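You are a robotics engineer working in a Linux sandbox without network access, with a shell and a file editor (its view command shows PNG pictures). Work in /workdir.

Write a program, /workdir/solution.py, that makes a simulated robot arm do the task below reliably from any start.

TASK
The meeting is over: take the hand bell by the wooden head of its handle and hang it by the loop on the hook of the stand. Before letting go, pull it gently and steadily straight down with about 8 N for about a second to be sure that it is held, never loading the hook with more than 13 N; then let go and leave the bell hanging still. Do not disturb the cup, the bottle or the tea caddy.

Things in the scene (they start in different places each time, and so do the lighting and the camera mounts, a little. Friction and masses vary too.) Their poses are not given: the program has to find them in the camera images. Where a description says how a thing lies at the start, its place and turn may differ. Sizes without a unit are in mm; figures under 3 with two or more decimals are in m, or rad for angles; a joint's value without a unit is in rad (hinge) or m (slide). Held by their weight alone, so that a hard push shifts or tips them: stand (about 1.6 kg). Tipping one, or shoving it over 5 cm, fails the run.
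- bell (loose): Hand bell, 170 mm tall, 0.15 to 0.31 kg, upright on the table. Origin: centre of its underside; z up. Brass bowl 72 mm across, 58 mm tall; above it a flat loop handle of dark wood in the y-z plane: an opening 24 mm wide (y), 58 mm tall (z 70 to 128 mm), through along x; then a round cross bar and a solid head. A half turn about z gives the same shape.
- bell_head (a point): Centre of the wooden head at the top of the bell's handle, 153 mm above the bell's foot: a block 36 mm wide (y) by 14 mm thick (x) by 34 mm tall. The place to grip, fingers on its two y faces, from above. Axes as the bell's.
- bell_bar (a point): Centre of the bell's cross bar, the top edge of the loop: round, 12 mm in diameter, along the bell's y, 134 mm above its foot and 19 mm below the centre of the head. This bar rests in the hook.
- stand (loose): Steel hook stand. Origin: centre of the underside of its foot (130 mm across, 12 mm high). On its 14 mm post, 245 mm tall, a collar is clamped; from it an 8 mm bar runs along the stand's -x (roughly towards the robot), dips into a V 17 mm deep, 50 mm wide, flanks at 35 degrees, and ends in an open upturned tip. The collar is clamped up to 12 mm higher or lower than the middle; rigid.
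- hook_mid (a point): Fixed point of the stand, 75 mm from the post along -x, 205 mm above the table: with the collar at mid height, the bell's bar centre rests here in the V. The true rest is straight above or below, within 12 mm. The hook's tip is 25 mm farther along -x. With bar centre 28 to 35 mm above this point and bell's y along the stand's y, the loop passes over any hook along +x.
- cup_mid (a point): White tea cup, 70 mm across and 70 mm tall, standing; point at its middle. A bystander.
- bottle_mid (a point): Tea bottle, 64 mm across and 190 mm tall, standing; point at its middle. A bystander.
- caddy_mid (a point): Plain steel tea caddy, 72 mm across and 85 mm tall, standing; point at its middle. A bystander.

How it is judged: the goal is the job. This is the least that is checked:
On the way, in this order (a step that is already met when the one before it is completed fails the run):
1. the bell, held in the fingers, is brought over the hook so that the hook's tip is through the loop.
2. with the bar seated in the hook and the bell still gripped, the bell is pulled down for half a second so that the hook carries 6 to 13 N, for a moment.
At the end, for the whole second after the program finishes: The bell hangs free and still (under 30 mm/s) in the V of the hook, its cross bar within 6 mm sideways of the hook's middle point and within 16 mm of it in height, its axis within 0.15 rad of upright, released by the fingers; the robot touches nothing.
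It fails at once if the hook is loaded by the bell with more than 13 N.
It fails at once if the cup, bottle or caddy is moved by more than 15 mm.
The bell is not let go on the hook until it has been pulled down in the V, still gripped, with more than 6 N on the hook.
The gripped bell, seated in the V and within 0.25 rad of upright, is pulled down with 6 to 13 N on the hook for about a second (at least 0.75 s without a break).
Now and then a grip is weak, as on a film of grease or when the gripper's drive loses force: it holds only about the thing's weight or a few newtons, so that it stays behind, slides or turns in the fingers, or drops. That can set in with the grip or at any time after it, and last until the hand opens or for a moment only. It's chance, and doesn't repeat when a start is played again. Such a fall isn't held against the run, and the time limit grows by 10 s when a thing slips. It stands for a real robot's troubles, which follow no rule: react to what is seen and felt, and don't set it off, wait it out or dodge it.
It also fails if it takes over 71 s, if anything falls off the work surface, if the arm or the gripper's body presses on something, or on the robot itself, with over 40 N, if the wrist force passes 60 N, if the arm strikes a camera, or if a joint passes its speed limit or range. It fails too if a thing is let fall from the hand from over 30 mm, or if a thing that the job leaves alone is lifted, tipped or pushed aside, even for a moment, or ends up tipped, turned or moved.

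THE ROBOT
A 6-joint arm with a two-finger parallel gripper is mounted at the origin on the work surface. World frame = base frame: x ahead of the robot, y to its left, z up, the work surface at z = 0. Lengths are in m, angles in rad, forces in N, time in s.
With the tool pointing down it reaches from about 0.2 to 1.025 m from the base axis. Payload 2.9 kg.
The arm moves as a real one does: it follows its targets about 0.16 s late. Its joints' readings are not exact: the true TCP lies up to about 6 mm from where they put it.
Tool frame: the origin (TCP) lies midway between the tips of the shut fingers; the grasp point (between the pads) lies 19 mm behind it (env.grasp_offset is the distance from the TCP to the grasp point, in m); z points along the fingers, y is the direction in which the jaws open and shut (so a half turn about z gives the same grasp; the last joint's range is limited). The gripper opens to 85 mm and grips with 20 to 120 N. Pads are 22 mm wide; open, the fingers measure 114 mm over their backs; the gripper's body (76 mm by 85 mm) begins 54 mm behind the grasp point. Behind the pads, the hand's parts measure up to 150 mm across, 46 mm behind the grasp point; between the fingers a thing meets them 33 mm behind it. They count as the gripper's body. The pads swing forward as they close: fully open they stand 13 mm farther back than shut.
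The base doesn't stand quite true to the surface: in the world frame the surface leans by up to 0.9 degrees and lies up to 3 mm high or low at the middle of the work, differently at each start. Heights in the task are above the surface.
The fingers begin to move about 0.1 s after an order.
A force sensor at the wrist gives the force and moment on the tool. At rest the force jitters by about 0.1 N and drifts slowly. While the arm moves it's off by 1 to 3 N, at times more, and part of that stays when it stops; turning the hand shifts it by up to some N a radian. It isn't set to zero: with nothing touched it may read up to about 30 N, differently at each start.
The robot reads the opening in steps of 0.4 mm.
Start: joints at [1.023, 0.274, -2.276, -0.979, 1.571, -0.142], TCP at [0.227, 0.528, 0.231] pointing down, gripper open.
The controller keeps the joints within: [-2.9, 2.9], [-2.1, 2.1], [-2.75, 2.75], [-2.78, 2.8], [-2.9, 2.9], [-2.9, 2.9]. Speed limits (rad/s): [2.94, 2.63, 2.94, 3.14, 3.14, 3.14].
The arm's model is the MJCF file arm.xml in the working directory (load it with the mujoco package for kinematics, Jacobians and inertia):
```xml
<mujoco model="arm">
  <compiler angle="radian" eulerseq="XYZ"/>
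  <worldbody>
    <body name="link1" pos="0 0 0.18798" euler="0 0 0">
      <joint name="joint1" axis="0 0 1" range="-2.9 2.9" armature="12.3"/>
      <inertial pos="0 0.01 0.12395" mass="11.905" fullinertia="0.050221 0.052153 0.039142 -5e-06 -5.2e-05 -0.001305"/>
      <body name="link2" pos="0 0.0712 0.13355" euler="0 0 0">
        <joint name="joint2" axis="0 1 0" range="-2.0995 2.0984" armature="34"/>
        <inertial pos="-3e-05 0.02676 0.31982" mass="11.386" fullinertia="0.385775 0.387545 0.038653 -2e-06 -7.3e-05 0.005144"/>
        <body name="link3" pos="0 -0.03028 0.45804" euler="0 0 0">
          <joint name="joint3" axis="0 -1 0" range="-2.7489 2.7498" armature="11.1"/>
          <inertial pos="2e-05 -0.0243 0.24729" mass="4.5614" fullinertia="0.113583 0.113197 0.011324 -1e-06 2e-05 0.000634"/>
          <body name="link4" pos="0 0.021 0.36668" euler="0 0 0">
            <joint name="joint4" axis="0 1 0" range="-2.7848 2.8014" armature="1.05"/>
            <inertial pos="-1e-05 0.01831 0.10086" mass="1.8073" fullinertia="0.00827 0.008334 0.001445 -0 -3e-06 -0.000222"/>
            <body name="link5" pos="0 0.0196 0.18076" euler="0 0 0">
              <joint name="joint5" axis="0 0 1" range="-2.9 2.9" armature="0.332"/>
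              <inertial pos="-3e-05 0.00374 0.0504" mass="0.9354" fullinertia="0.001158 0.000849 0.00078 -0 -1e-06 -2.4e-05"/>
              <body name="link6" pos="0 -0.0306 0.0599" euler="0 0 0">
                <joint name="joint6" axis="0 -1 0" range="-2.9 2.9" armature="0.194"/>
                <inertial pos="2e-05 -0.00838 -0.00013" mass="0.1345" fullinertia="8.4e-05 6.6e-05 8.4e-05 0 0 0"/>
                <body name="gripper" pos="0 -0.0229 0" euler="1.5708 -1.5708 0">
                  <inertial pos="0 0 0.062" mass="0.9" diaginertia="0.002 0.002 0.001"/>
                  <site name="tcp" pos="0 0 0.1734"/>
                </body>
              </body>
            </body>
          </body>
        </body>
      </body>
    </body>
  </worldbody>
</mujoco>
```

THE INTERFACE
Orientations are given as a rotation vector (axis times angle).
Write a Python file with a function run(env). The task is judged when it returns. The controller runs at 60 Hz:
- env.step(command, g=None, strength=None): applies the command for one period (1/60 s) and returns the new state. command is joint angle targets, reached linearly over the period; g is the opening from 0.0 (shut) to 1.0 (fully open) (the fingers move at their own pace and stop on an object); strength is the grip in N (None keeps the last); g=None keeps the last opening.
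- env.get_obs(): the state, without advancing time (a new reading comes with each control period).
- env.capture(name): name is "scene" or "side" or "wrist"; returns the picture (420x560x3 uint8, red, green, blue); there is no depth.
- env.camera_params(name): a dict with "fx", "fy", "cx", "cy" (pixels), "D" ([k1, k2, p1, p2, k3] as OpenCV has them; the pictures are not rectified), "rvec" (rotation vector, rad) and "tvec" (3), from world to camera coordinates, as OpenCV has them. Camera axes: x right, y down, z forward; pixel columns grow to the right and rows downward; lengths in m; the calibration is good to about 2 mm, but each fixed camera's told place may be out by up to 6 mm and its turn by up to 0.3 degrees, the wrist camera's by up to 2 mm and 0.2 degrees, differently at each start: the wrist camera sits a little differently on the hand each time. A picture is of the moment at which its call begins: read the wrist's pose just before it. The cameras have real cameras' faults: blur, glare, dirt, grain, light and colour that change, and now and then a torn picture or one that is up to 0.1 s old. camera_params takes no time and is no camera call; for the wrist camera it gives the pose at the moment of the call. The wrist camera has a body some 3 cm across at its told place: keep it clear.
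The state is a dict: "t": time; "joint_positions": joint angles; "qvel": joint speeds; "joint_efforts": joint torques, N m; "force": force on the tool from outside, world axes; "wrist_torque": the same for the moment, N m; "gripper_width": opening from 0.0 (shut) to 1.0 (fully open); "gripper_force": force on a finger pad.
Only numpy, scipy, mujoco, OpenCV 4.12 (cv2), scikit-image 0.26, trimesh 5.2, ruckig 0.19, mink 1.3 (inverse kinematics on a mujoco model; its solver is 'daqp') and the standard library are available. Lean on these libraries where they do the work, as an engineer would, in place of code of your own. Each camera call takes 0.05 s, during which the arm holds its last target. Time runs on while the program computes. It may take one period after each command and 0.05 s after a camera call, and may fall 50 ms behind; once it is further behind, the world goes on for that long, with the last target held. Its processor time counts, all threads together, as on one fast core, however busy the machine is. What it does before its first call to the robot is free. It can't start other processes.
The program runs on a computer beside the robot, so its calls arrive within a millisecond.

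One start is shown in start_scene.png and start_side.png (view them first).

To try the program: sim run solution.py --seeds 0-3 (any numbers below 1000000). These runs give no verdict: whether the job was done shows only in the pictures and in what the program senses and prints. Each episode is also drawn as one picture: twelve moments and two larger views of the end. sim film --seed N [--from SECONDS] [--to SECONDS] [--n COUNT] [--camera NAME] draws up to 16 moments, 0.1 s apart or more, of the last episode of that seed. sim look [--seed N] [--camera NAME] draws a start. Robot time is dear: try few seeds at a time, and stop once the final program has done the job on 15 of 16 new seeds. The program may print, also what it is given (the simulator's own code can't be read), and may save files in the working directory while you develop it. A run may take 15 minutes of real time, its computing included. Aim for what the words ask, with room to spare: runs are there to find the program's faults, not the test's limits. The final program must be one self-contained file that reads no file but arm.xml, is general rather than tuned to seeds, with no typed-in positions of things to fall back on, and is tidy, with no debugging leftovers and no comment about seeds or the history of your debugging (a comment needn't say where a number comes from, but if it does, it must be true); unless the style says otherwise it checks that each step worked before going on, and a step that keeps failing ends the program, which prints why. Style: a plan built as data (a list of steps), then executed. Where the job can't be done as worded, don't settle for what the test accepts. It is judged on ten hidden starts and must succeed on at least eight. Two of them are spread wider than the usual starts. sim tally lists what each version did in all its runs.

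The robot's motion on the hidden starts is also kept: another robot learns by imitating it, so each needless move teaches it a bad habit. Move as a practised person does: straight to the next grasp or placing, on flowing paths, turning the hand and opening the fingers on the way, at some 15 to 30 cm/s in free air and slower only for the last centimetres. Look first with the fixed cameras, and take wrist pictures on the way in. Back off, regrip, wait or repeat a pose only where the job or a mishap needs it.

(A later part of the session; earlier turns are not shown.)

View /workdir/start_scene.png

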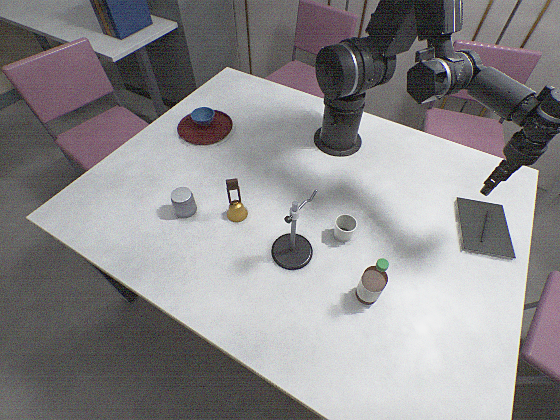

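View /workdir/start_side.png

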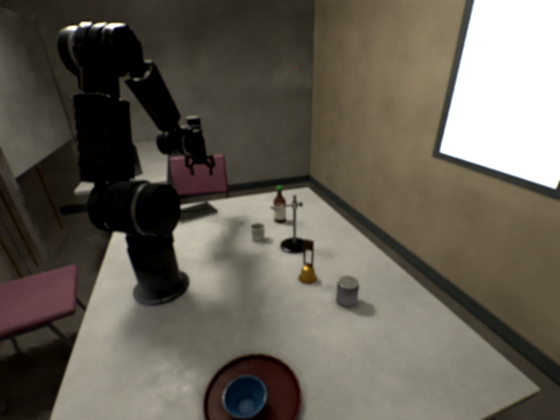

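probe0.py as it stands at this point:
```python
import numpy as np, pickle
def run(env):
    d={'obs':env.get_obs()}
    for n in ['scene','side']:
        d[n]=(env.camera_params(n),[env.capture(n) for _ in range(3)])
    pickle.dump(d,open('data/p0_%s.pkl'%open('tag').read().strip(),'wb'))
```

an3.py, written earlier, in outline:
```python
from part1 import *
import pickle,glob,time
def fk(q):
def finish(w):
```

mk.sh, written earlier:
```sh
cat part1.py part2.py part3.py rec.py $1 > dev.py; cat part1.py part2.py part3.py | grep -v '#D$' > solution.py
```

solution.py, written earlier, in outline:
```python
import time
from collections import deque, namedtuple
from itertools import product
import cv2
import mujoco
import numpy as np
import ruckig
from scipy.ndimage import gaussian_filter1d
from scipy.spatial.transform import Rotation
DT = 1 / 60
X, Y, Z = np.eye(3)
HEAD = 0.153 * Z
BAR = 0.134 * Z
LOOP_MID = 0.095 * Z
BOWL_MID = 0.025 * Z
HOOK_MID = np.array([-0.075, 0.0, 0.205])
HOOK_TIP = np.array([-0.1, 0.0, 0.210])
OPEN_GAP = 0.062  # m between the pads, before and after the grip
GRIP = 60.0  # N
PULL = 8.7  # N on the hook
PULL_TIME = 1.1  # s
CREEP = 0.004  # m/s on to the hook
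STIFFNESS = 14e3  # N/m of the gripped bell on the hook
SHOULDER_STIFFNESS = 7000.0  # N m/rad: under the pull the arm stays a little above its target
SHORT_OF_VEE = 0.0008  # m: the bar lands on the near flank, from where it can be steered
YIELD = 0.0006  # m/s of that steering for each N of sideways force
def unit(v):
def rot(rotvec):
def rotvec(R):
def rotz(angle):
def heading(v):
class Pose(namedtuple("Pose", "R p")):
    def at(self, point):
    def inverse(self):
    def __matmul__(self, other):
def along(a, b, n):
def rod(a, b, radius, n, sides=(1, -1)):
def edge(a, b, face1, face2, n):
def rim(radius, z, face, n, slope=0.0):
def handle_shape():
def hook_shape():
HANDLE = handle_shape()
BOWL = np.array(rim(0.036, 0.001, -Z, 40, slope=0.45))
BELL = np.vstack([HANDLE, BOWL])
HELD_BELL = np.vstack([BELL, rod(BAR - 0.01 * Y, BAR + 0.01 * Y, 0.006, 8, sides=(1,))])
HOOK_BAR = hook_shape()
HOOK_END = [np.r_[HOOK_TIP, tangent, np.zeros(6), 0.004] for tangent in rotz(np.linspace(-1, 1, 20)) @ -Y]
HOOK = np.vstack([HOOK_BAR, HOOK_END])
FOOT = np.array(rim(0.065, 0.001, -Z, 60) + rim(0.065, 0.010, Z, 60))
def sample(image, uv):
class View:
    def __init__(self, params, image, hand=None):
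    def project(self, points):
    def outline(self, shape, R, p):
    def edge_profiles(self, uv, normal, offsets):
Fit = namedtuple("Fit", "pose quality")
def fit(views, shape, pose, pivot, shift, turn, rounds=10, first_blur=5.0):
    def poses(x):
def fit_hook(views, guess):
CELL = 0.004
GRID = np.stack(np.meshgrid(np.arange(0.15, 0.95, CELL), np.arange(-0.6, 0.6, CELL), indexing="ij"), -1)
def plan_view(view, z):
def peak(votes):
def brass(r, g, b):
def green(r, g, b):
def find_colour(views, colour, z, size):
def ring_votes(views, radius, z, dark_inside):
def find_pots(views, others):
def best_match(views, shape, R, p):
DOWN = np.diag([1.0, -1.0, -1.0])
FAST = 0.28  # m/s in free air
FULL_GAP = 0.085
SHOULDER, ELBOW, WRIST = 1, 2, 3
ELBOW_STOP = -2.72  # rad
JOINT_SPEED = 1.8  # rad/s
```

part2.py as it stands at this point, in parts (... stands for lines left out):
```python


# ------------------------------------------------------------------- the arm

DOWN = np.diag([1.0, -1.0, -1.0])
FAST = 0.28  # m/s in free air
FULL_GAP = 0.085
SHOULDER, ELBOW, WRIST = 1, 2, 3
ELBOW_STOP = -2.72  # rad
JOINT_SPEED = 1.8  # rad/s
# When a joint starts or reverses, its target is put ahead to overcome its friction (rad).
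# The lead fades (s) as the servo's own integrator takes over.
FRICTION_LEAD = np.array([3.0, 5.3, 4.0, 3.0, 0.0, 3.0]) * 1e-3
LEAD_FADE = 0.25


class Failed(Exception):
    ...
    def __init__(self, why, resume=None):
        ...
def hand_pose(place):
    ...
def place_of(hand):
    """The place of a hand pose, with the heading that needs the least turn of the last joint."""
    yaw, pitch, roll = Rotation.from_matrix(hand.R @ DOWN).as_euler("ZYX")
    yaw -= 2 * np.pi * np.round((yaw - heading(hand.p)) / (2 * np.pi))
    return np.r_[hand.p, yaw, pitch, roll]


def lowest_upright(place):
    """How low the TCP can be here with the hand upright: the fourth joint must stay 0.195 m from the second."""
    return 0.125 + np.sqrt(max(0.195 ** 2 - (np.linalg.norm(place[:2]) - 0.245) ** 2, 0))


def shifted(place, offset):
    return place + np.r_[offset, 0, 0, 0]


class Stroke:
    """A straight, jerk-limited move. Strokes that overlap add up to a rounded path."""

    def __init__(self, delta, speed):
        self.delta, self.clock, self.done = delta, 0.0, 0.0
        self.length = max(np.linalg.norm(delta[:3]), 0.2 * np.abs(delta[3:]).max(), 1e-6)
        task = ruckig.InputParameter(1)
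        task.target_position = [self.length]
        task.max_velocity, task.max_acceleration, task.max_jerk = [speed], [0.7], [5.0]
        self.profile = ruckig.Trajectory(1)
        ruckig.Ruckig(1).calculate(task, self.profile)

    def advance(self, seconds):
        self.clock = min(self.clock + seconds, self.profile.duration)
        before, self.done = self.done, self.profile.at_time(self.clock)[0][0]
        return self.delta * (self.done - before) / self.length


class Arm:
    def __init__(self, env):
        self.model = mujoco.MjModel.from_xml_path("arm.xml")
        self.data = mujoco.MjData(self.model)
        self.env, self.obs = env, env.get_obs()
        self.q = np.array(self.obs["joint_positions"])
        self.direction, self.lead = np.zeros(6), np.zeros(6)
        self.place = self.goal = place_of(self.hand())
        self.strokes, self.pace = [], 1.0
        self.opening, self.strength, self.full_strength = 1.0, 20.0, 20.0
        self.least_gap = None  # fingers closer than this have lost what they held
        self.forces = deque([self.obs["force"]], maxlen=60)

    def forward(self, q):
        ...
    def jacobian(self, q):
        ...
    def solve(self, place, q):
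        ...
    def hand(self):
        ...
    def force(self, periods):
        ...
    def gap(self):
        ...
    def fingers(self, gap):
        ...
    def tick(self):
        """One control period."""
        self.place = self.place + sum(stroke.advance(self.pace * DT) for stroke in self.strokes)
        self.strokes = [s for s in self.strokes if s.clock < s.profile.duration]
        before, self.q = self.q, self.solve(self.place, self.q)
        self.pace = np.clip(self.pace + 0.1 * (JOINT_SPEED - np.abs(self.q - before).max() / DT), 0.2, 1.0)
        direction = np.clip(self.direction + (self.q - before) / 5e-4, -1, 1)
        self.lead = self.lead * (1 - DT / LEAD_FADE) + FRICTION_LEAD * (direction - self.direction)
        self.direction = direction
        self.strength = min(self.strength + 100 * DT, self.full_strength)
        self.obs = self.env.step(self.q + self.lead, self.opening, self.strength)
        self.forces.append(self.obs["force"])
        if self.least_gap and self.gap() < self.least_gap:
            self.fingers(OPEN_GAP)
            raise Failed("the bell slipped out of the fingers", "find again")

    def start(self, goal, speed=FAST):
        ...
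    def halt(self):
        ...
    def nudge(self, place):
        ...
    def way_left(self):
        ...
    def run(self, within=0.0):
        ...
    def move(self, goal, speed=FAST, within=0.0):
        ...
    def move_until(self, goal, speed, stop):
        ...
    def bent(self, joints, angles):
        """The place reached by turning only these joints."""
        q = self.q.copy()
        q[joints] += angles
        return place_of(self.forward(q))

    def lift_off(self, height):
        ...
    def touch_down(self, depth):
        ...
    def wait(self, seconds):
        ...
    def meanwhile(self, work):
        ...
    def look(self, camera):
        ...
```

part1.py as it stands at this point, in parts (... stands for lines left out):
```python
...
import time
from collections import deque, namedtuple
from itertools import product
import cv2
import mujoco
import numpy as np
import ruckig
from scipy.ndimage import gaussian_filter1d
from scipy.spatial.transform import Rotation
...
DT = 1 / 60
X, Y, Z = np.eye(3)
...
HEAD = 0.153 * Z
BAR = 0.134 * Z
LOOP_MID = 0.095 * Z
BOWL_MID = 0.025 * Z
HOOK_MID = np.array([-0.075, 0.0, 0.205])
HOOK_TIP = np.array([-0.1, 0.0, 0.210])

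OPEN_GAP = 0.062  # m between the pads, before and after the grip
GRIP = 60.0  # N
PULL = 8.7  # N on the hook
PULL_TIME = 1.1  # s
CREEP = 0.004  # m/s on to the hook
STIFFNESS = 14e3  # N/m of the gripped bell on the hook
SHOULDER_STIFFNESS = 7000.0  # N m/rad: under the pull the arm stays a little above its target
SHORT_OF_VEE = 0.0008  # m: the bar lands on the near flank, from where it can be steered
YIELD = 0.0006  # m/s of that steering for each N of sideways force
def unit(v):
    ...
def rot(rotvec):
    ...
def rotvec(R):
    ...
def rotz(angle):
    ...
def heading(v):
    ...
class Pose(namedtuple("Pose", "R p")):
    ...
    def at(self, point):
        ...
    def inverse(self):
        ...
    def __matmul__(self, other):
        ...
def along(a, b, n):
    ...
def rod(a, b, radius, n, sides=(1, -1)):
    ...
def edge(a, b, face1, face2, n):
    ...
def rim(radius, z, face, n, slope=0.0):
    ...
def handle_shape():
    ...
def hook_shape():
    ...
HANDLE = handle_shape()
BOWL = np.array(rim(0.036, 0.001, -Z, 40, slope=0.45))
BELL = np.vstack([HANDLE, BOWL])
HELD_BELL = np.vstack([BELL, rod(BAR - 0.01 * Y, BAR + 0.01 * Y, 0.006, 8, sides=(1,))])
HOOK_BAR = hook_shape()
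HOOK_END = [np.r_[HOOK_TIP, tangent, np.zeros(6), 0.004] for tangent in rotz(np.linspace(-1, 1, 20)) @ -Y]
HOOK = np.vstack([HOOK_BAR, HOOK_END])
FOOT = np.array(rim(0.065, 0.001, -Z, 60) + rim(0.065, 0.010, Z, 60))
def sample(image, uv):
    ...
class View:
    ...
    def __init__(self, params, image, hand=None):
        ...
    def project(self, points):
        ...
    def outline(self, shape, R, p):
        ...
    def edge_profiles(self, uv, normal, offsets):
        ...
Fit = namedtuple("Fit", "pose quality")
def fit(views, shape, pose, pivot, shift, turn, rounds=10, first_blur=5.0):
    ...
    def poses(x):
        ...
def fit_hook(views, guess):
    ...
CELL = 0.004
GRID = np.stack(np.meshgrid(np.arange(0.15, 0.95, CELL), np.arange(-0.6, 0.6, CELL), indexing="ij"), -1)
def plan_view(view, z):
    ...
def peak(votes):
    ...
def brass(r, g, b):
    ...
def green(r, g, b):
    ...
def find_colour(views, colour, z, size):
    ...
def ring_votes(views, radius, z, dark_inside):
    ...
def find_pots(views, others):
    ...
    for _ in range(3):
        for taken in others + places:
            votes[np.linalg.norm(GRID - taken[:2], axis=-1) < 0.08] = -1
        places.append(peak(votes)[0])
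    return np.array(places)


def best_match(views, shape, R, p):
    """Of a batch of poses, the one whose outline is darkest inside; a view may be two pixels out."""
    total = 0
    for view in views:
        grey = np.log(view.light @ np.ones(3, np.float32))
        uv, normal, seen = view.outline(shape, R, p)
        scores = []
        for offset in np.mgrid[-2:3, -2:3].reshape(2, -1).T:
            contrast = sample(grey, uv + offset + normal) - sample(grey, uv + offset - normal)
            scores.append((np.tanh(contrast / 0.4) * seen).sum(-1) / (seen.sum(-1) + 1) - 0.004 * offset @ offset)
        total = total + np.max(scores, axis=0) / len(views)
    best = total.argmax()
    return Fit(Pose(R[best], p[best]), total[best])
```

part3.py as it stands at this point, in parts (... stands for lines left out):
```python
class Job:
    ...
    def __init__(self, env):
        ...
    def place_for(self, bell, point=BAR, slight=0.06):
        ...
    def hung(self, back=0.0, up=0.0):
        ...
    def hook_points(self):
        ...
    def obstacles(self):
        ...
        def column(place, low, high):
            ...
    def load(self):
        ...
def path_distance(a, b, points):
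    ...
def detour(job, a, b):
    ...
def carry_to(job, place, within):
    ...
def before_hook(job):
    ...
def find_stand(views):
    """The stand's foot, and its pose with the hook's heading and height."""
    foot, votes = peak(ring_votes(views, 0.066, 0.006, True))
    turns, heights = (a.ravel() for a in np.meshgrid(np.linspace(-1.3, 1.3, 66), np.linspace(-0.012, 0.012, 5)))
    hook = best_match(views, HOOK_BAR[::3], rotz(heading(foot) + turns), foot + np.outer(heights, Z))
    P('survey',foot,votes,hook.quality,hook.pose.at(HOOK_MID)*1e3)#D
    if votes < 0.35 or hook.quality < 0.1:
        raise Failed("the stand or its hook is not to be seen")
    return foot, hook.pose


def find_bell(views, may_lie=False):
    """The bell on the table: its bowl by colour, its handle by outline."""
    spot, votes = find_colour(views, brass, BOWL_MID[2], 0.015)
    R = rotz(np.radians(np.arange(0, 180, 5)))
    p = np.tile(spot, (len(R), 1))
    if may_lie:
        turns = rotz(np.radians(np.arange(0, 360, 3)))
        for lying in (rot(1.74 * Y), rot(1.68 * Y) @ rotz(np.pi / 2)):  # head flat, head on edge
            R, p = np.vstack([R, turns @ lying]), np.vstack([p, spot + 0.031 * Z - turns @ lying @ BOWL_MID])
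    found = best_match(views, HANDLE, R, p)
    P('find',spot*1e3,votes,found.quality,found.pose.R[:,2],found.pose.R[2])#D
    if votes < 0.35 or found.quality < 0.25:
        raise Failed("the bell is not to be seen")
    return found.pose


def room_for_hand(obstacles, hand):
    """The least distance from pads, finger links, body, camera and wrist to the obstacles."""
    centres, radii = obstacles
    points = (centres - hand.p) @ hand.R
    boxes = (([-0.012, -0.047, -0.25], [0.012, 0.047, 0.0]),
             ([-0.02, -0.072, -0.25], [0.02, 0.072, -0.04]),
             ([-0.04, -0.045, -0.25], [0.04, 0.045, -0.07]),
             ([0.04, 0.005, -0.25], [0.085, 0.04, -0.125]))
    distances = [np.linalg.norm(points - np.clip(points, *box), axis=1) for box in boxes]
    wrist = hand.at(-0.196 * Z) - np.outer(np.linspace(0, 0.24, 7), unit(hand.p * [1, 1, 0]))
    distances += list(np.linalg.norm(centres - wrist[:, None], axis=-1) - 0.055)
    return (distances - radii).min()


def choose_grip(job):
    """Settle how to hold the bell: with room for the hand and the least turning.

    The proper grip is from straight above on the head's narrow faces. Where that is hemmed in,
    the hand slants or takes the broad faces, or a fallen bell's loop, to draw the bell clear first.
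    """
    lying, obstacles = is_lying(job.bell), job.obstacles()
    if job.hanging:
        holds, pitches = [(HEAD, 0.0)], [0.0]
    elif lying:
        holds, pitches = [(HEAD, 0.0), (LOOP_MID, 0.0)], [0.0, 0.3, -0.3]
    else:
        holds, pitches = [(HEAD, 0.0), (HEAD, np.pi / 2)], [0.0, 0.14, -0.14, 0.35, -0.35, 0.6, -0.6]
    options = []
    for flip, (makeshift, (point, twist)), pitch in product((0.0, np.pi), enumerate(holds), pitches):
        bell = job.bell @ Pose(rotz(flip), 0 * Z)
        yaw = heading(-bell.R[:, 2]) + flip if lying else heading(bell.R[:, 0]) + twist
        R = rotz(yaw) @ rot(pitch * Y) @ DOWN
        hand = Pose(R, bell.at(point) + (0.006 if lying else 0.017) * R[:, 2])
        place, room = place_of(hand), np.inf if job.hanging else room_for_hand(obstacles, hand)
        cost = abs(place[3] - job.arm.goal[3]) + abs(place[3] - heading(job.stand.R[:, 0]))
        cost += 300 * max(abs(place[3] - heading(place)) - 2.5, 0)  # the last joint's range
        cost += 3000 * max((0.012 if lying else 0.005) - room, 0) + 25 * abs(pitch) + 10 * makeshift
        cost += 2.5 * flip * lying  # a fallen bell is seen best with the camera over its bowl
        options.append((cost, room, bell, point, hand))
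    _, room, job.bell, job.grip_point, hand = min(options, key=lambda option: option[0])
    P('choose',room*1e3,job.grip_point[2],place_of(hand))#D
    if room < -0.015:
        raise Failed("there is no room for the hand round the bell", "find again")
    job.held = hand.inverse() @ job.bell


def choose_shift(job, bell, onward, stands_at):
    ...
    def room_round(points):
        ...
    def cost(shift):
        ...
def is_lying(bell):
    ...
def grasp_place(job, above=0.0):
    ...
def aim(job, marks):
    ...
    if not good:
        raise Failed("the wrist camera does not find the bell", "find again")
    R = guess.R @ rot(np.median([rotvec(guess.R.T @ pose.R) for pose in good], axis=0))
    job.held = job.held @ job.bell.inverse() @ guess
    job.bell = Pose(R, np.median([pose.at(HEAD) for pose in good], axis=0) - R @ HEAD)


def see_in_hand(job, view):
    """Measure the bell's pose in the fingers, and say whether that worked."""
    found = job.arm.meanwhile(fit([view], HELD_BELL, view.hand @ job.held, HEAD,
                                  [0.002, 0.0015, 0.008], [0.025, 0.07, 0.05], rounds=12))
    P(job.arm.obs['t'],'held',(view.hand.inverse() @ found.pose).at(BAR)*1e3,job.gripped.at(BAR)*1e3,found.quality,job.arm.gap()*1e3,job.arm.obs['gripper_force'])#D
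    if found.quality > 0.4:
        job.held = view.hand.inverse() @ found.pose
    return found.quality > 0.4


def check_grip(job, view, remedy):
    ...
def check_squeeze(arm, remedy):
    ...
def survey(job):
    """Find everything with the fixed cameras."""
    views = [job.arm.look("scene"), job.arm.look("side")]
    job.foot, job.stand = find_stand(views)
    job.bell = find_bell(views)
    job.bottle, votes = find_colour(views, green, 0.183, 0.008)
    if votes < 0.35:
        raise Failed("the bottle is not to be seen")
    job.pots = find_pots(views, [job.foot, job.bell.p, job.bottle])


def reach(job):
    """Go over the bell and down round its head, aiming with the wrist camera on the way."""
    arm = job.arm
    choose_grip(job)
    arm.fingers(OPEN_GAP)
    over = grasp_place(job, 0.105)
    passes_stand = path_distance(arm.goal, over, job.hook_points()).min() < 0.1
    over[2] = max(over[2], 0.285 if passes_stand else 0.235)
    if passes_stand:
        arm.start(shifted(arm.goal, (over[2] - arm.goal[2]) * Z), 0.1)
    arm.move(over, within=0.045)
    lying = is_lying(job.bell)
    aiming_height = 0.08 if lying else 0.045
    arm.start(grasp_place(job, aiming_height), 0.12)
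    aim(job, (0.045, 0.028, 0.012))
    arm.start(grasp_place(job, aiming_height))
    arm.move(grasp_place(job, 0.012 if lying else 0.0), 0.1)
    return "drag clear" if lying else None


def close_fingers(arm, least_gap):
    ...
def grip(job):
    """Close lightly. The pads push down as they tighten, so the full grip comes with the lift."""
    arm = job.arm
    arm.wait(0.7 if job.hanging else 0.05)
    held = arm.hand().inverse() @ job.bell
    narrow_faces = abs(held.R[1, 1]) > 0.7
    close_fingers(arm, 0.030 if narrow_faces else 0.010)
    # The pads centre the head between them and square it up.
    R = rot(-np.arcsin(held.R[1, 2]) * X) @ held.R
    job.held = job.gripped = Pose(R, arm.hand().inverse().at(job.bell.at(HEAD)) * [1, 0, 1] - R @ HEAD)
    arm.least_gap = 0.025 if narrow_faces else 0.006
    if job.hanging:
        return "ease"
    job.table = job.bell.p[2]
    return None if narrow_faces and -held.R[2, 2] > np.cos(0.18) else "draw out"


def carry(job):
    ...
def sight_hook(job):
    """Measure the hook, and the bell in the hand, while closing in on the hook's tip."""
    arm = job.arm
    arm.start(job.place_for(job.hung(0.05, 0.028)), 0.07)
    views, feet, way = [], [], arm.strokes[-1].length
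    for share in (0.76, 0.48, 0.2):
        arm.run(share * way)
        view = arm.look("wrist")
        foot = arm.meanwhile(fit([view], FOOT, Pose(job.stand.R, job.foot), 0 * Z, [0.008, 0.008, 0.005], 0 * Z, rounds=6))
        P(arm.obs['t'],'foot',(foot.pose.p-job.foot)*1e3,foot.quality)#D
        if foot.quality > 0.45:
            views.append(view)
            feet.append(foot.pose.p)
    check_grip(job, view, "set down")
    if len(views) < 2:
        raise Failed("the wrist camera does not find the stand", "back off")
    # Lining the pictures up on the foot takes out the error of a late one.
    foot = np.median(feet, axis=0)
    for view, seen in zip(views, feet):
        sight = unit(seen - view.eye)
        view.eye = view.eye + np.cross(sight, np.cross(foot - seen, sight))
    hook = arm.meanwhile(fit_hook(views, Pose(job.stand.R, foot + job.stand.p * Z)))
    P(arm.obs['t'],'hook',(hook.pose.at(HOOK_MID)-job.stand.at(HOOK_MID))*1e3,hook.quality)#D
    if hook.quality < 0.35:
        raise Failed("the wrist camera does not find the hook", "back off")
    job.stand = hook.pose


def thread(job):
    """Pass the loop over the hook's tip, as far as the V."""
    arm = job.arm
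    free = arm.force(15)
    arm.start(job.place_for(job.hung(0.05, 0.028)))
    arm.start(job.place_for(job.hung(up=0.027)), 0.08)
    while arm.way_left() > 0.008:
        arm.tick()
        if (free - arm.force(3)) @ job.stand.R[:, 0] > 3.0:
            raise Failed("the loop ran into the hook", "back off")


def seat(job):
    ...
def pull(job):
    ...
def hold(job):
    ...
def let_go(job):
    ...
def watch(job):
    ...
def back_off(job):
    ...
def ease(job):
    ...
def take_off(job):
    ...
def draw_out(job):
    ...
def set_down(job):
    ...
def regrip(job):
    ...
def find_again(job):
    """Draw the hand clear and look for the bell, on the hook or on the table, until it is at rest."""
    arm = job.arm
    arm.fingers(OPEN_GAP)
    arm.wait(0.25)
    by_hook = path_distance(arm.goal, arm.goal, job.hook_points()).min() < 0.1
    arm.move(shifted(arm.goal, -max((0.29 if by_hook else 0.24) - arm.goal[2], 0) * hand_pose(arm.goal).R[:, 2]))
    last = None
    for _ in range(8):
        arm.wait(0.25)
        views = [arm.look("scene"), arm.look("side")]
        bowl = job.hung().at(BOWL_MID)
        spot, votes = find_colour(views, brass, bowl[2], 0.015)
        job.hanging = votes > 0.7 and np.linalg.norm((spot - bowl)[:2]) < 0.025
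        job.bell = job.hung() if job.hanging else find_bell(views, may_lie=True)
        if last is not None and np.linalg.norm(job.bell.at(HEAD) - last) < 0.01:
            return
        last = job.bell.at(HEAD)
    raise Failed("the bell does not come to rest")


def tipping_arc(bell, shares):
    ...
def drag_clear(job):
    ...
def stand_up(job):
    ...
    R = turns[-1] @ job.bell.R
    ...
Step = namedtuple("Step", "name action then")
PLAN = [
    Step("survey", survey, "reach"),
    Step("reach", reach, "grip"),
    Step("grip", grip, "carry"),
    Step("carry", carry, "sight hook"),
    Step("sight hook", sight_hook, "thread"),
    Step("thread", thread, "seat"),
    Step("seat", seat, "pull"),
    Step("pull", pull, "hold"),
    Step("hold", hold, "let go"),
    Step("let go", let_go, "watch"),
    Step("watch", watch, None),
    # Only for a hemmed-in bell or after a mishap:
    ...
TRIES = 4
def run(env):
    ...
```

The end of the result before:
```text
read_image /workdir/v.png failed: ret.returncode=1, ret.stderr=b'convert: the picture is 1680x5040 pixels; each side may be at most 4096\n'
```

```bash
cd /workdir; python -c "
import cv2,numpy as np
a=[cv2.imread('pics/part_%s.png'%n) for n in ('6_106','7_106','8_43','9_43')]
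cv2.imwrite('v.png',cv2.resize(np.vstack([np.hstack(a[:2]),np.hstack(a[2:])]),None,fx=.75,fy=.75))"
```

View /workdir/v.png

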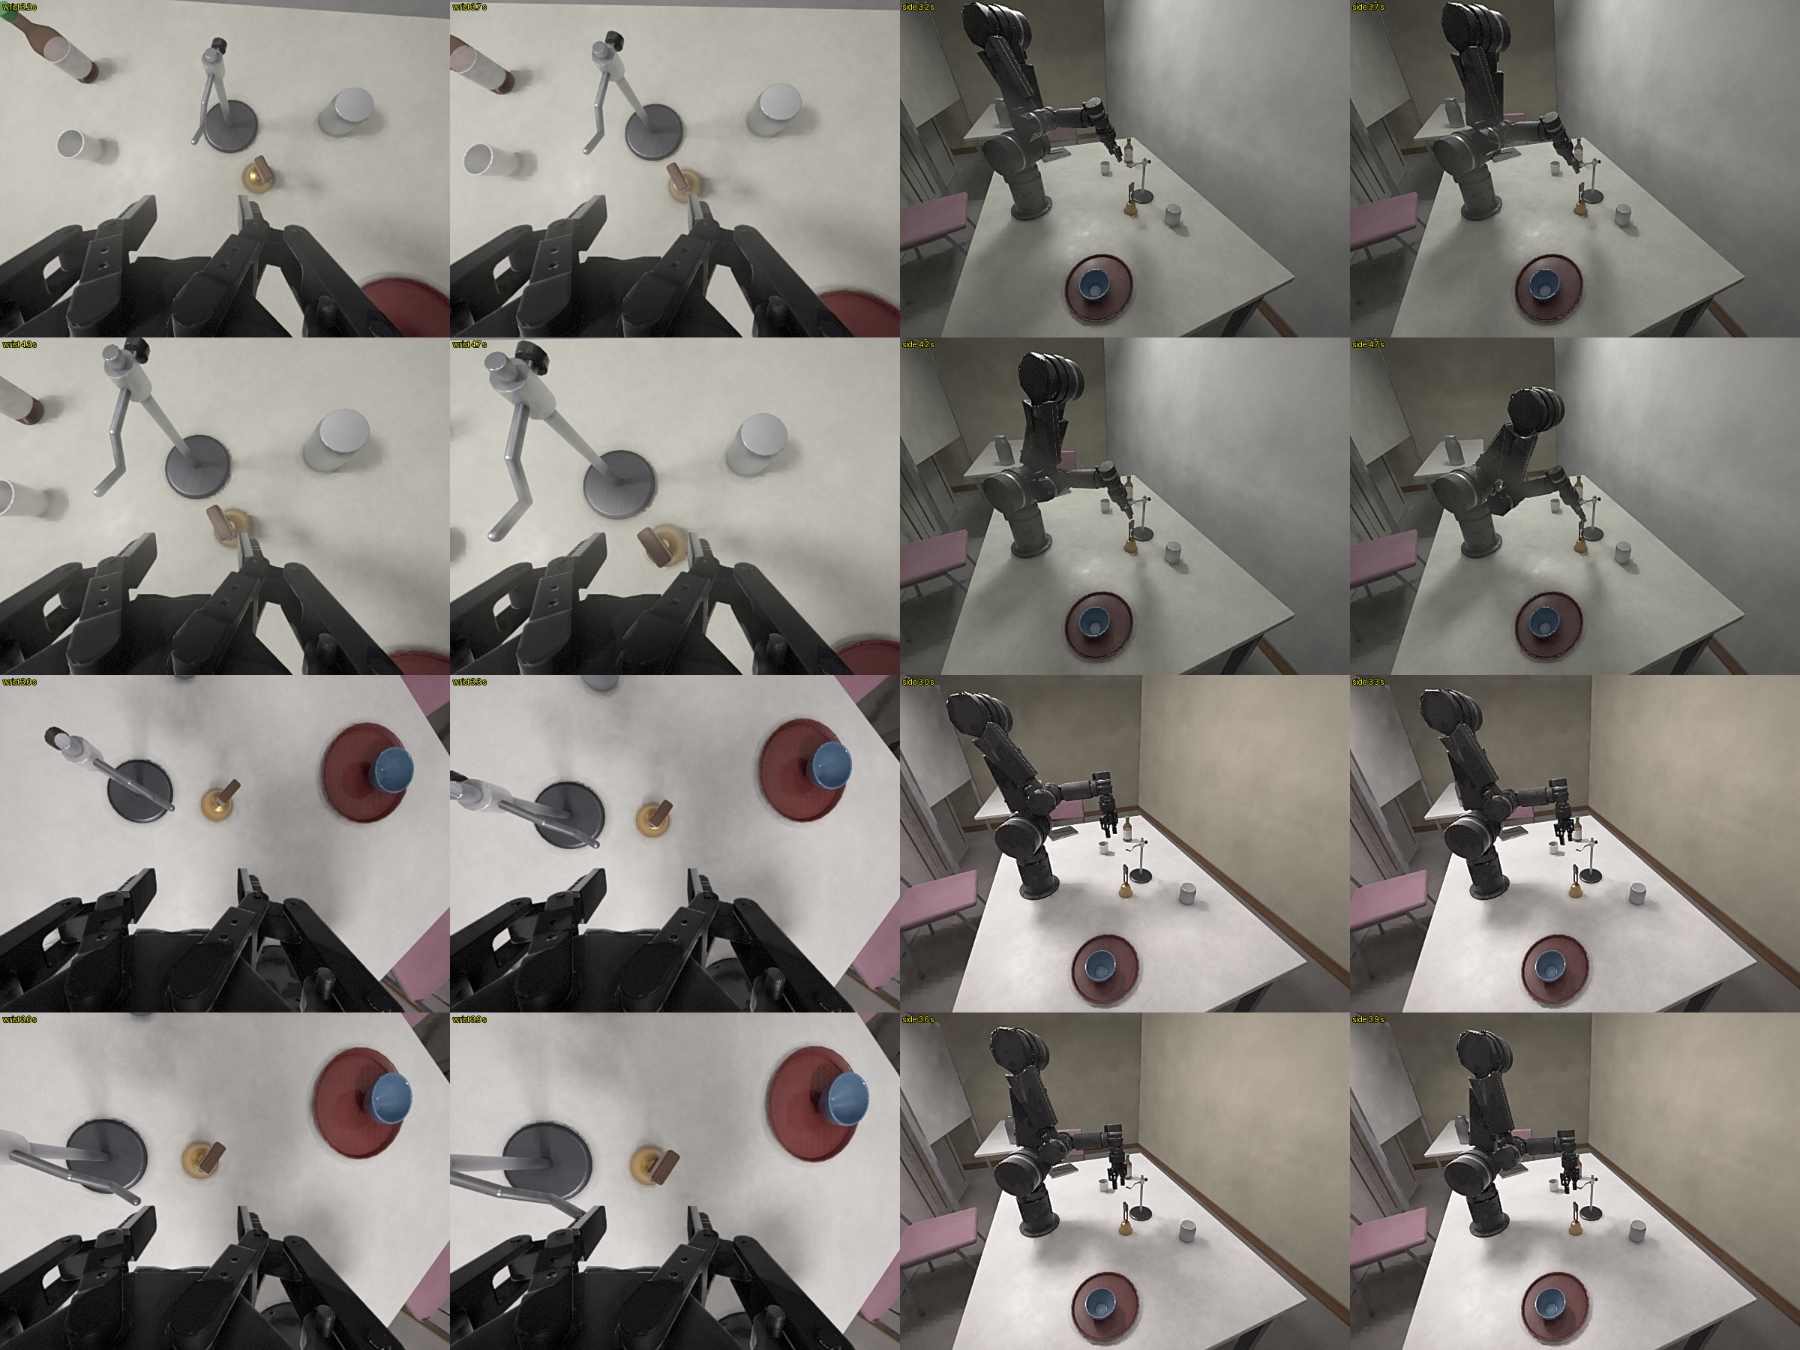

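```bash
cd /workdir; for s in 106 43 113 64 72 27; do printf "%03d" $s > tag; sim run probe0.py --seeds $s | head -1; done
cat > an11.py <<'E'
from an3 import *
import solution as S
np.set_printoptions(precision=3)
for s in (106,43,113,64,72,27):
    d=pickle.load(open('data/p0_%03d.pkl'%s,'rb'));V=[View(d[n][0],d[n][1][0]) for n in('scene','side')]
    f,st=S.find_stand(V);b=S.find_bell(V);print(s,b.p,heading(b.R[:,0]),b.inverse().at(st.at(HOOK_TIP)))
    for v,n in zip(V,('scene','side')):draw(v,d[n][1][0],BELL,b)
cv2.imwrite('v.png',np.vstack([np.hstack(T[i:i+4]) for i in range(0,len(T),4)])[...,::-1])
E
python an11.py
```

View /workdir/v.png

```text
seed 106: ran (1.6 s)
seed 43: ran (1.6 s)
seed 113: ran (1.6 s)
seed 64: ran (1.6 s)
seed 72: ran (1.6 s)
seed 27: ran (1.6 s)
106 [ 0.474 -0.192  0.   ] 2.6179938779914944 [-0.02  -0.02   0.222]
43 [ 0.418 -0.18   0.   ] 2.356194490192345 [-0.018 -0.039  0.222]
113 [ 0.498 -0.196  0.   ] 2.530727415391778 [-0.026 -0.062  0.204]
64 [0.426 0.148 0.   ] 1.5707963267948963 [-0.142 -0.138  0.216]
72 [ 0.486 -0.036  0.   ] 2.356194490192345 [-0.121 -0.04   0.21 ]
27 [ 0.366 -0.212  0.   ] 1.7453292519943295 [ 0.063 -0.129  0.216]
```

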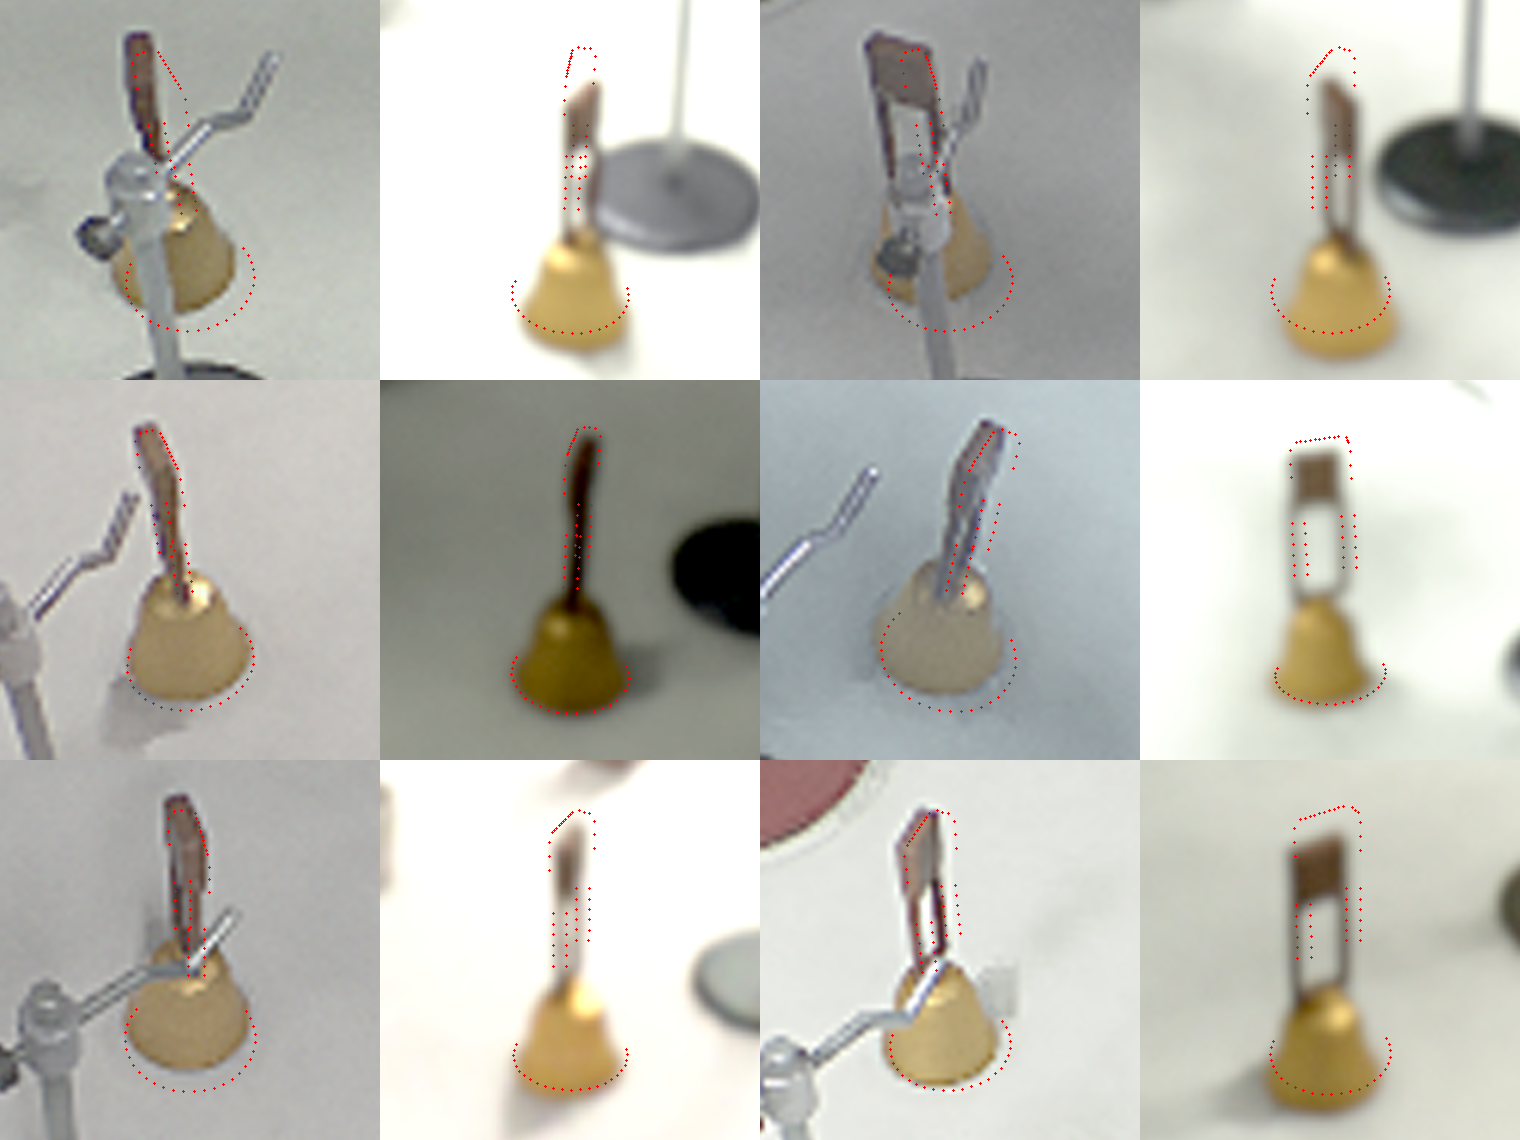

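```bash
cd /workdir; cat > ed.py <<'E'
class F:
    def __init__(s,f): s.f=f;s.s=open(f).read()
    def rep(s,a,b,new):
        i=s.s.index(a);j=s.s.index(b,i) if b else len(s.s);s.s=s.s[:i]+new+s.s[j:];s.w()
    def sub(s,a,b):
        assert a in s.s,a
        s.s=s.s.replace(a,b);s.w()
    def w(s): open(s.f,'w').write(s.s)
p1,p2,p3=F('part1.py'),F('part2.py'),F('part3.py')
E
python - <<'E'
from ed import *
p2.sub("SHOULDER, ELBOW, WRIST = 1, 2, 3\nELBOW_STOP = -2.72  # rad\n","""SHOULDER, WRIST = 1, 3
# From arm.xml (m): the shoulder's height, the wrist's offset to the side, the link from the
# fourth joint to the tool's axis, and the length from there to the TCP.
SHOULDER_HEIGHT, SIDE_OFFSET, WRIST_LINK, TOOL_LENGTH = 0.3215, 0.0815, 0.2407, 0.2269
FOLDED = 0.192  # m from the shoulder to the fourth joint with the elbow nearly at its stop
""")
p2.rep('def lowest_upright','def shifted','''def lowest_upright(place):
    """How low the TCP can come here before the hand has to lean."""
    out = np.sqrt(place[:2] @ place[:2] - SIDE_OFFSET ** 2) - WRIST_LINK
    return SHOULDER_HEIGHT - TOOL_LENGTH + np.sqrt(max(FOLDED ** 2 - out ** 2, 0))


def shoulder_axis(hand):
    wrist = hand.at(-TOOL_LENGTH * Z)
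    return rotz(heading(wrist) - np.arcsin(min(SIDE_OFFSET / np.linalg.norm(wrist[:2]), 1))) @ Y


def lean_for(hand):
    """Near the base the elbow cannot fold far enough: the least outward lean of the hand that makes up for it."""
    axis, leans = shoulder_axis(hand), np.linspace(0, 1.2, 61)
    to_joint = -TOOL_LENGTH * hand.R[:, 2] - WRIST_LINK * unit(np.cross(hand.R[:, 2], axis))
    spans = np.linalg.norm(np.cross(hand.p + rot(np.outer(leans, axis)) @ to_joint - SHOULDER_HEIGHT * Z, axis), axis=1)
    return np.interp(FOLDED, np.maximum.accumulate(spans), leans)


def leaning(hand, lean):
    return Pose(rot(lean * shoulder_axis(hand)) @ hand.R, hand.p)


''')
p2.rep('    def solve','    def hand(','''    def solve(self, want, q):
        """Joint angles for a hand pose close to that of q."""
        for _ in range(2):
            now = self.forward(q)
            error = np.r_[want.p - now.p, rotvec(want.R @ now.R.T)]
            q = q + np.linalg.lstsq(self.jacobian(q), error, rcond=1e-3)[0]
        return q

''')
p2.sub("        before, self.q = self.q, self.solve(self.place, self.q)\n","""        hand = hand_pose(self.place)
        self.lean += np.clip(lean_for(hand) - self.lean, -1.2 * DT, 1.2 * DT)
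        before, self.q = self.q, self.solve(leaning(hand, self.lean), self.q)
""")
p2.sub("self.strokes, self.pace = [], 1.0","self.strokes, self.pace, self.lean = [], 1.0, 0.0")
p2.sub("return place_of(self.forward(q))","return place_of(leaning(self.forward(q), -self.lean))")
p1.sub("def best_match(views, shape, R, p):","def best_match(views, shape, R, p, slack=2):")
p1.sub("a view may be two pixels out","a view may be `slack` pixels out")
p1.sub("np.mgrid[-2:3, -2:3]","np.mgrid[-slack:slack + 1, -slack:slack + 1]")
p1.sub("FOOT =","HOOK_ON_POST = np.vstack([HOOK_BAR[::3], rod(0.1 * Z, 0.18 * Z, 0.007, 4)])\nFOOT =")
p3.sub("HOOK_BAR[::3]","HOOK_ON_POST")
p3.sub("hand.at(-0.196 * Z) - np.outer(np.linspace(0, 0.24, 7), unit(hand.p * [1, 1, 0]))","hand.at(-TOOL_LENGTH * Z) - np.outer(np.linspace(0, WRIST_LINK, 7), link)")
p3.sub("    wrist = hand.at(","    link = unit(np.cross(hand.R[:, 2], shoulder_axis(hand)))\n    wrist = hand.at(")
p3.rep("    R = rotz(np.radians(np.arange(0, 180, 5)))","    P('find'",'''
    def search(shape, attitude, bowl, yaws, shifts, slack):
        yaw, dx, dy = (a.ravel() for a in np.meshgrid(yaws, shifts, shifts))
        R = rotz(np.radians(yaw)) @ attitude
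        return best_match(views, shape, R, bowl + np.outer(dx, X) + np.outer(dy, Y) - R @ BOWL_MID, slack)

    rough = [search(BELL[::3], np.eye(3), spot + BOWL_MID, np.arange(0, 180, 20), np.linspace(-0.025, 0.025, 11), 1)]
    if may_lie:
        rough += [search(BELL[::3], attitude, spot + 0.031 * Z, np.arange(0, 360, 4), [-0.008, 0, 0.008], 1)
                  for attitude in (rot(1.74 * Y), rot(1.68 * Y) @ rotz(np.pi / 2))]  # head flat, head on edge
    pose = max(rough, key=lambda match: match.quality).pose
    yaws = np.arange(-4, 5) if is_lying(pose) else np.arange(0, 180, 5)
    found = search(BELL, pose.R, pose.at(BOWL_MID), yaws, [-0.002, 0.002], 2)
''')
p3.sub('''        place, room = place_of(hand), np.inf if job.hanging else room_for_hand(obstacles, hand)
''','''        place, lean = place_of(hand), max(lean_for(hand), lean_for(Pose(R, hand.at(-0.05 * Z))))
        room = np.inf if job.hanging else room_for_hand(obstacles, leaning(hand, lean))
''')
p3.sub("+ 25 * abs(pitch) + 10 * makeshift","\n        cost += 25 * abs(pitch) + 60 * lean + 10 * (rank > 0) + rank")
p3.sub("room, 0) \n","room, 0)\n")
p3.sub("(makeshift, (point, twist))","(rank, (point, twist, depth))")
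p3.sub("(0.006 if lying else 0.017) * R","depth * R")
p3.sub("[(HEAD, 0.0)], [0.0]","[(HEAD, 0.0, GRIP_DEPTH)], [0.0]")
p3.sub("[(HEAD, 0.0), (LOOP_MID, 0.0)]","[(HEAD, 0.0, 0.006), (LOOP_MID, 0.0, 0.006)]")
p3.sub("holds, pitches = [(HEAD, 0.0), (HEAD, np.pi / 2)], [0.0,","holds = list(product([HEAD], (0.0, np.pi / 2), (GRIP_DEPTH, 0.0)))\n        pitches = [0.0,")
p3.sub("the hand slants or takes the broad faces, or a fallen bell's loop, to draw the bell clear first.","the hand slants or takes the head's top or broad faces, or a fallen bell's loop, to draw the bell\n    clear first. Returns the room that the proper grip has.")
p3.sub("    job.held = hand.inverse() @ job.bell\n","    job.held = hand.inverse() @ job.bell\n    return options[0][1]\n")
p1.sub("GRIP = 60.0","GRIP_DEPTH = 0.017  # m from the head's centre down to the TCP\nGRIP = 60.0")
p3.sub("return None if narrow_faces and -held.R[2, 2] > np.cos(0.18) else \"draw out\"","proper = narrow_faces and -held.R[2, 2] > np.cos(0.18) and -held.at(HEAD)[2] > GRIP_DEPTH / 2\n    return None if proper else \"draw out\"")
p3.sub('''job.bottle])


def reach''','''job.bottle])
    return "size up" if choose_grip(job) < 0.02 else None


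def size_up(job):
    """The bell stands close to the hook: measure both from above before going down between them."""
    arm = job.arm
    arm.fingers(OPEN_GAP)
    arm.start(shifted(arm.goal, (OVER_STAND - arm.goal[2]) * Z), 0.1)
    arm.move(np.r_[job.bell.p[:2], OVER_STAND, heading(job.foot - job.bell.p), 0, 0])
    aim(job, (0, 0))
    sightings = [sight_foot(job), sight_foot(job)]
    measure_hook(job, sightings, "reach")


def reach''')
p3.sub("0.285 if passes_stand","OVER_STAND if passes_stand");p3.sub("0.29 if by_hook","OVER_STAND if by_hook")
p1.sub("OPEN_GAP =","OVER_STAND = 0.285  # m: at this height the fingers pass over the stand\nOPEN_GAP =")
p3.rep("    views, feet, way =","def thread",'''    sightings, way = [], arm.strokes[-1].length
    for share in (0.76, 0.48, 0.2):
        arm.run(share * way)
        sightings.append(sight_foot(job))
    check_grip(job, sightings[-1][0], "set down")
    measure_hook(job, sightings, "back off")


''')
p3.sub("def see_in_hand",'''def sight_foot(job):
    """A wrist picture, and the stand's foot in it."""
    view = job.arm.look("wrist")
    guess = Pose(job.stand.R, job.foot)
    return view, job.arm.meanwhile(fit([view], FOOT, guess, 0 * Z, [0.008, 0.008, 0.005], 0 * Z, rounds=6))


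def measure_hook(job, sightings, remedy):
    """Fit the hook in several pictures at once. Lining them up on the foot takes out the error of a late one."""
    sightings = [(view, foot.pose.p) for view, foot in sightings if foot.quality > 0.45]
    if len(sightings) < 2:
        raise Failed("the wrist camera does not find the stand", remedy)
    views, feet = zip(*sightings)
    foot = np.median(feet, axis=0)
    for view, seen in sightings:
        sight = unit(seen - view.eye)
        view.eye = view.eye + np.cross(sight, np.cross(foot - seen, sight))
    hook = job.arm.meanwhile(fit_hook(views, Pose(job.stand.R, foot + (job.stand.p - job.foot) * Z)))
    P(job.arm.obs['t'],'hook',np.ptp(feet,axis=0)*1e3,(foot-job.foot)*1e3,(hook.pose.at(HOOK_TIP)-job.stand.at(HOOK_TIP))*1e3,hook.quality)#D
    if hook.quality < 0.38:
        raise Failed("the wrist camera does not find the hook", remedy)
    job.foot, job.stand = foot, hook.pose


def see_in_hand''')
p3.sub('''    aim(job, (0.045, 0.028, 0.012))
''','''    aim(job, (0.045, 0.028, 0.012))
''')
E
sh mk.sh; python an11.py; cat > an12.py <<'E'
from an3 import *
import solution as S
np.set_printoptions(precision=1)
for fn in sorted(glob.glob('data/r_*')):
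    L,P=pickle.load(open(fn,'rb'));V=[View(p[1],p[2]) for p in P[:2]];t=time.process_time()
    f,st=S.find_stand(V);b=S.find_bell(V);t=time.process_time()-t
    B=finish(fit([View(*P[4][1:3])],BELL,b,HEAD,[.007,.007,.005],[.02,.02,.18]))
    I=[i for i,p in enumerate(P) if p[0]=='wrist' and p[3]['gripper_force']>30 and -.22<st.inverse().at(fk(p[3]['joint_positions']).p)[0]<-.12][-3:]
    W=[View(*P[i][1:3]) for i in I];ft=finish(fit(W,FOOT,Pose(st.R,f),0*Z,[.008,.008,.005],0*Z,6)).pose.p;h=finish(fit_hook(W,Pose(st.R,ft+st.p*Z)))
    print(fn,round(t,2),(B.pose.at(HEAD)-b.at(HEAD))*1e3,rotvec(b.R.T@B.pose.R)[2].round(2),'foot',(ft-f)*1e3,'tip',(h.pose.at(HOOK_TIP)-st.at(HOOK_TIP))*1e3,rotvec(st.R.T@h.pose.R)[2].round(2),round(h.quality,2))
    for i in range(3,len(P)):
        if P[i][0]=='scene': print('    again',S.find_bell([View(*P[k][1:3]) for k in(i,i+1)],True).R[2],end='')
for r,z in((.42,.136),(.38,.136),(.33,.25),(.36,.01)):
    h=Pose(S.DOWN,np.array([r,0,z]));a=S.Arm.__new__(S.Arm);a.model=m;a.data=D;q=np.array([0,.3,-2.4,-1.1,1.57,0])
    for _ in range(5):q=a.solve(S.leaning(h,S.lean_for(h)),q)
    print(S.lean_for(h),q[2])
E
python an12.py
```

View /workdir/v.png

```text
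106 [ 0.471 -0.21  -0.   ] -0.8726646259971649 [-0.     0.04   0.222]
43 [ 0.41  -0.203  0.   ] 0.0 [0.048 0.037 0.222]
113 [ 0.491 -0.203 -0.   ] 2.5307274153917776 [-0.027 -0.072  0.204]
64 [ 0.419  0.141 -0.   ] -1.5707963267948966 [0.135 0.145 0.216]
72 [ 0.483 -0.044  0.   ] 2.443460952792061 [-0.121 -0.038  0.222]
27 [ 0.359 -0.22  -0.   ] 1.832595714594046 [ 0.057 -0.143  0.222]
data/r_01559.pkl 0.12 [5.7 1.4 4.5] 0.02 foot [ 3.9 -3.4 -3.3] tip [ 3.6 -1.6  5.2] -0.03 0.51
data/r_06840.pkl 0.12 [ 1.3 -2.5  6.6] -0.03 foot [ 3.  -1.2  1.2] tip [ 1.8 -0.2 15.3] -0.02 0.49
data/r_08551.pkl 0.12 [-0.5  3.7  0.5] 0.01 foot [ 6.5  5.7 -1.6] tip [ 0.4 10.8  5. ] -0.06 0.54
data/r_29157.pkl 0.12 [ 7.5 -1.9  4.4] -0.13 foot [ 5.9 -7.  -1.9] tip [ 2.9  1.9 10.2] -0.08 0.53
data/r_31720.pkl 0.12 [-1.7  3.1  2. ] 0.04 foot [ 5.7  0.  -2.7] tip [ 1.5 -7.1 -5.5] 0.04 0.59
data/r_32420.pkl 0.12 [ 4.5 -1.6  2.9] -0.1 foot [ 5.3 -1.1 -0.9] tip [ 3.4 -2.5  9.1] 0.01 0.5
    again [-0.   1.  -0.1]    again [-0.   1.  -0.1]    again [0. 0. 1.]    again [0. 0. 1.]    again [-1.   0.  -0.2]
Traceback (most recent call last):
  File "/workdir/an12.py", line 12, in <module>
    if P[i][0]=='scene': print('    again',S.find_bell([View(*P[k][1:3]) for k in(i,i+1)],True).R[2],end='')
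                                           ~~~~~~~~~~~^^^^^^^^^^^^^^^^^^^^^^^^^^^^^^^^^^^^^^^^^
  File "/workdir/solution.py", line 628, in find_bell
    raise Failed("the bell is not to be seen")
solution.Failed: the bell is not to be seen
```

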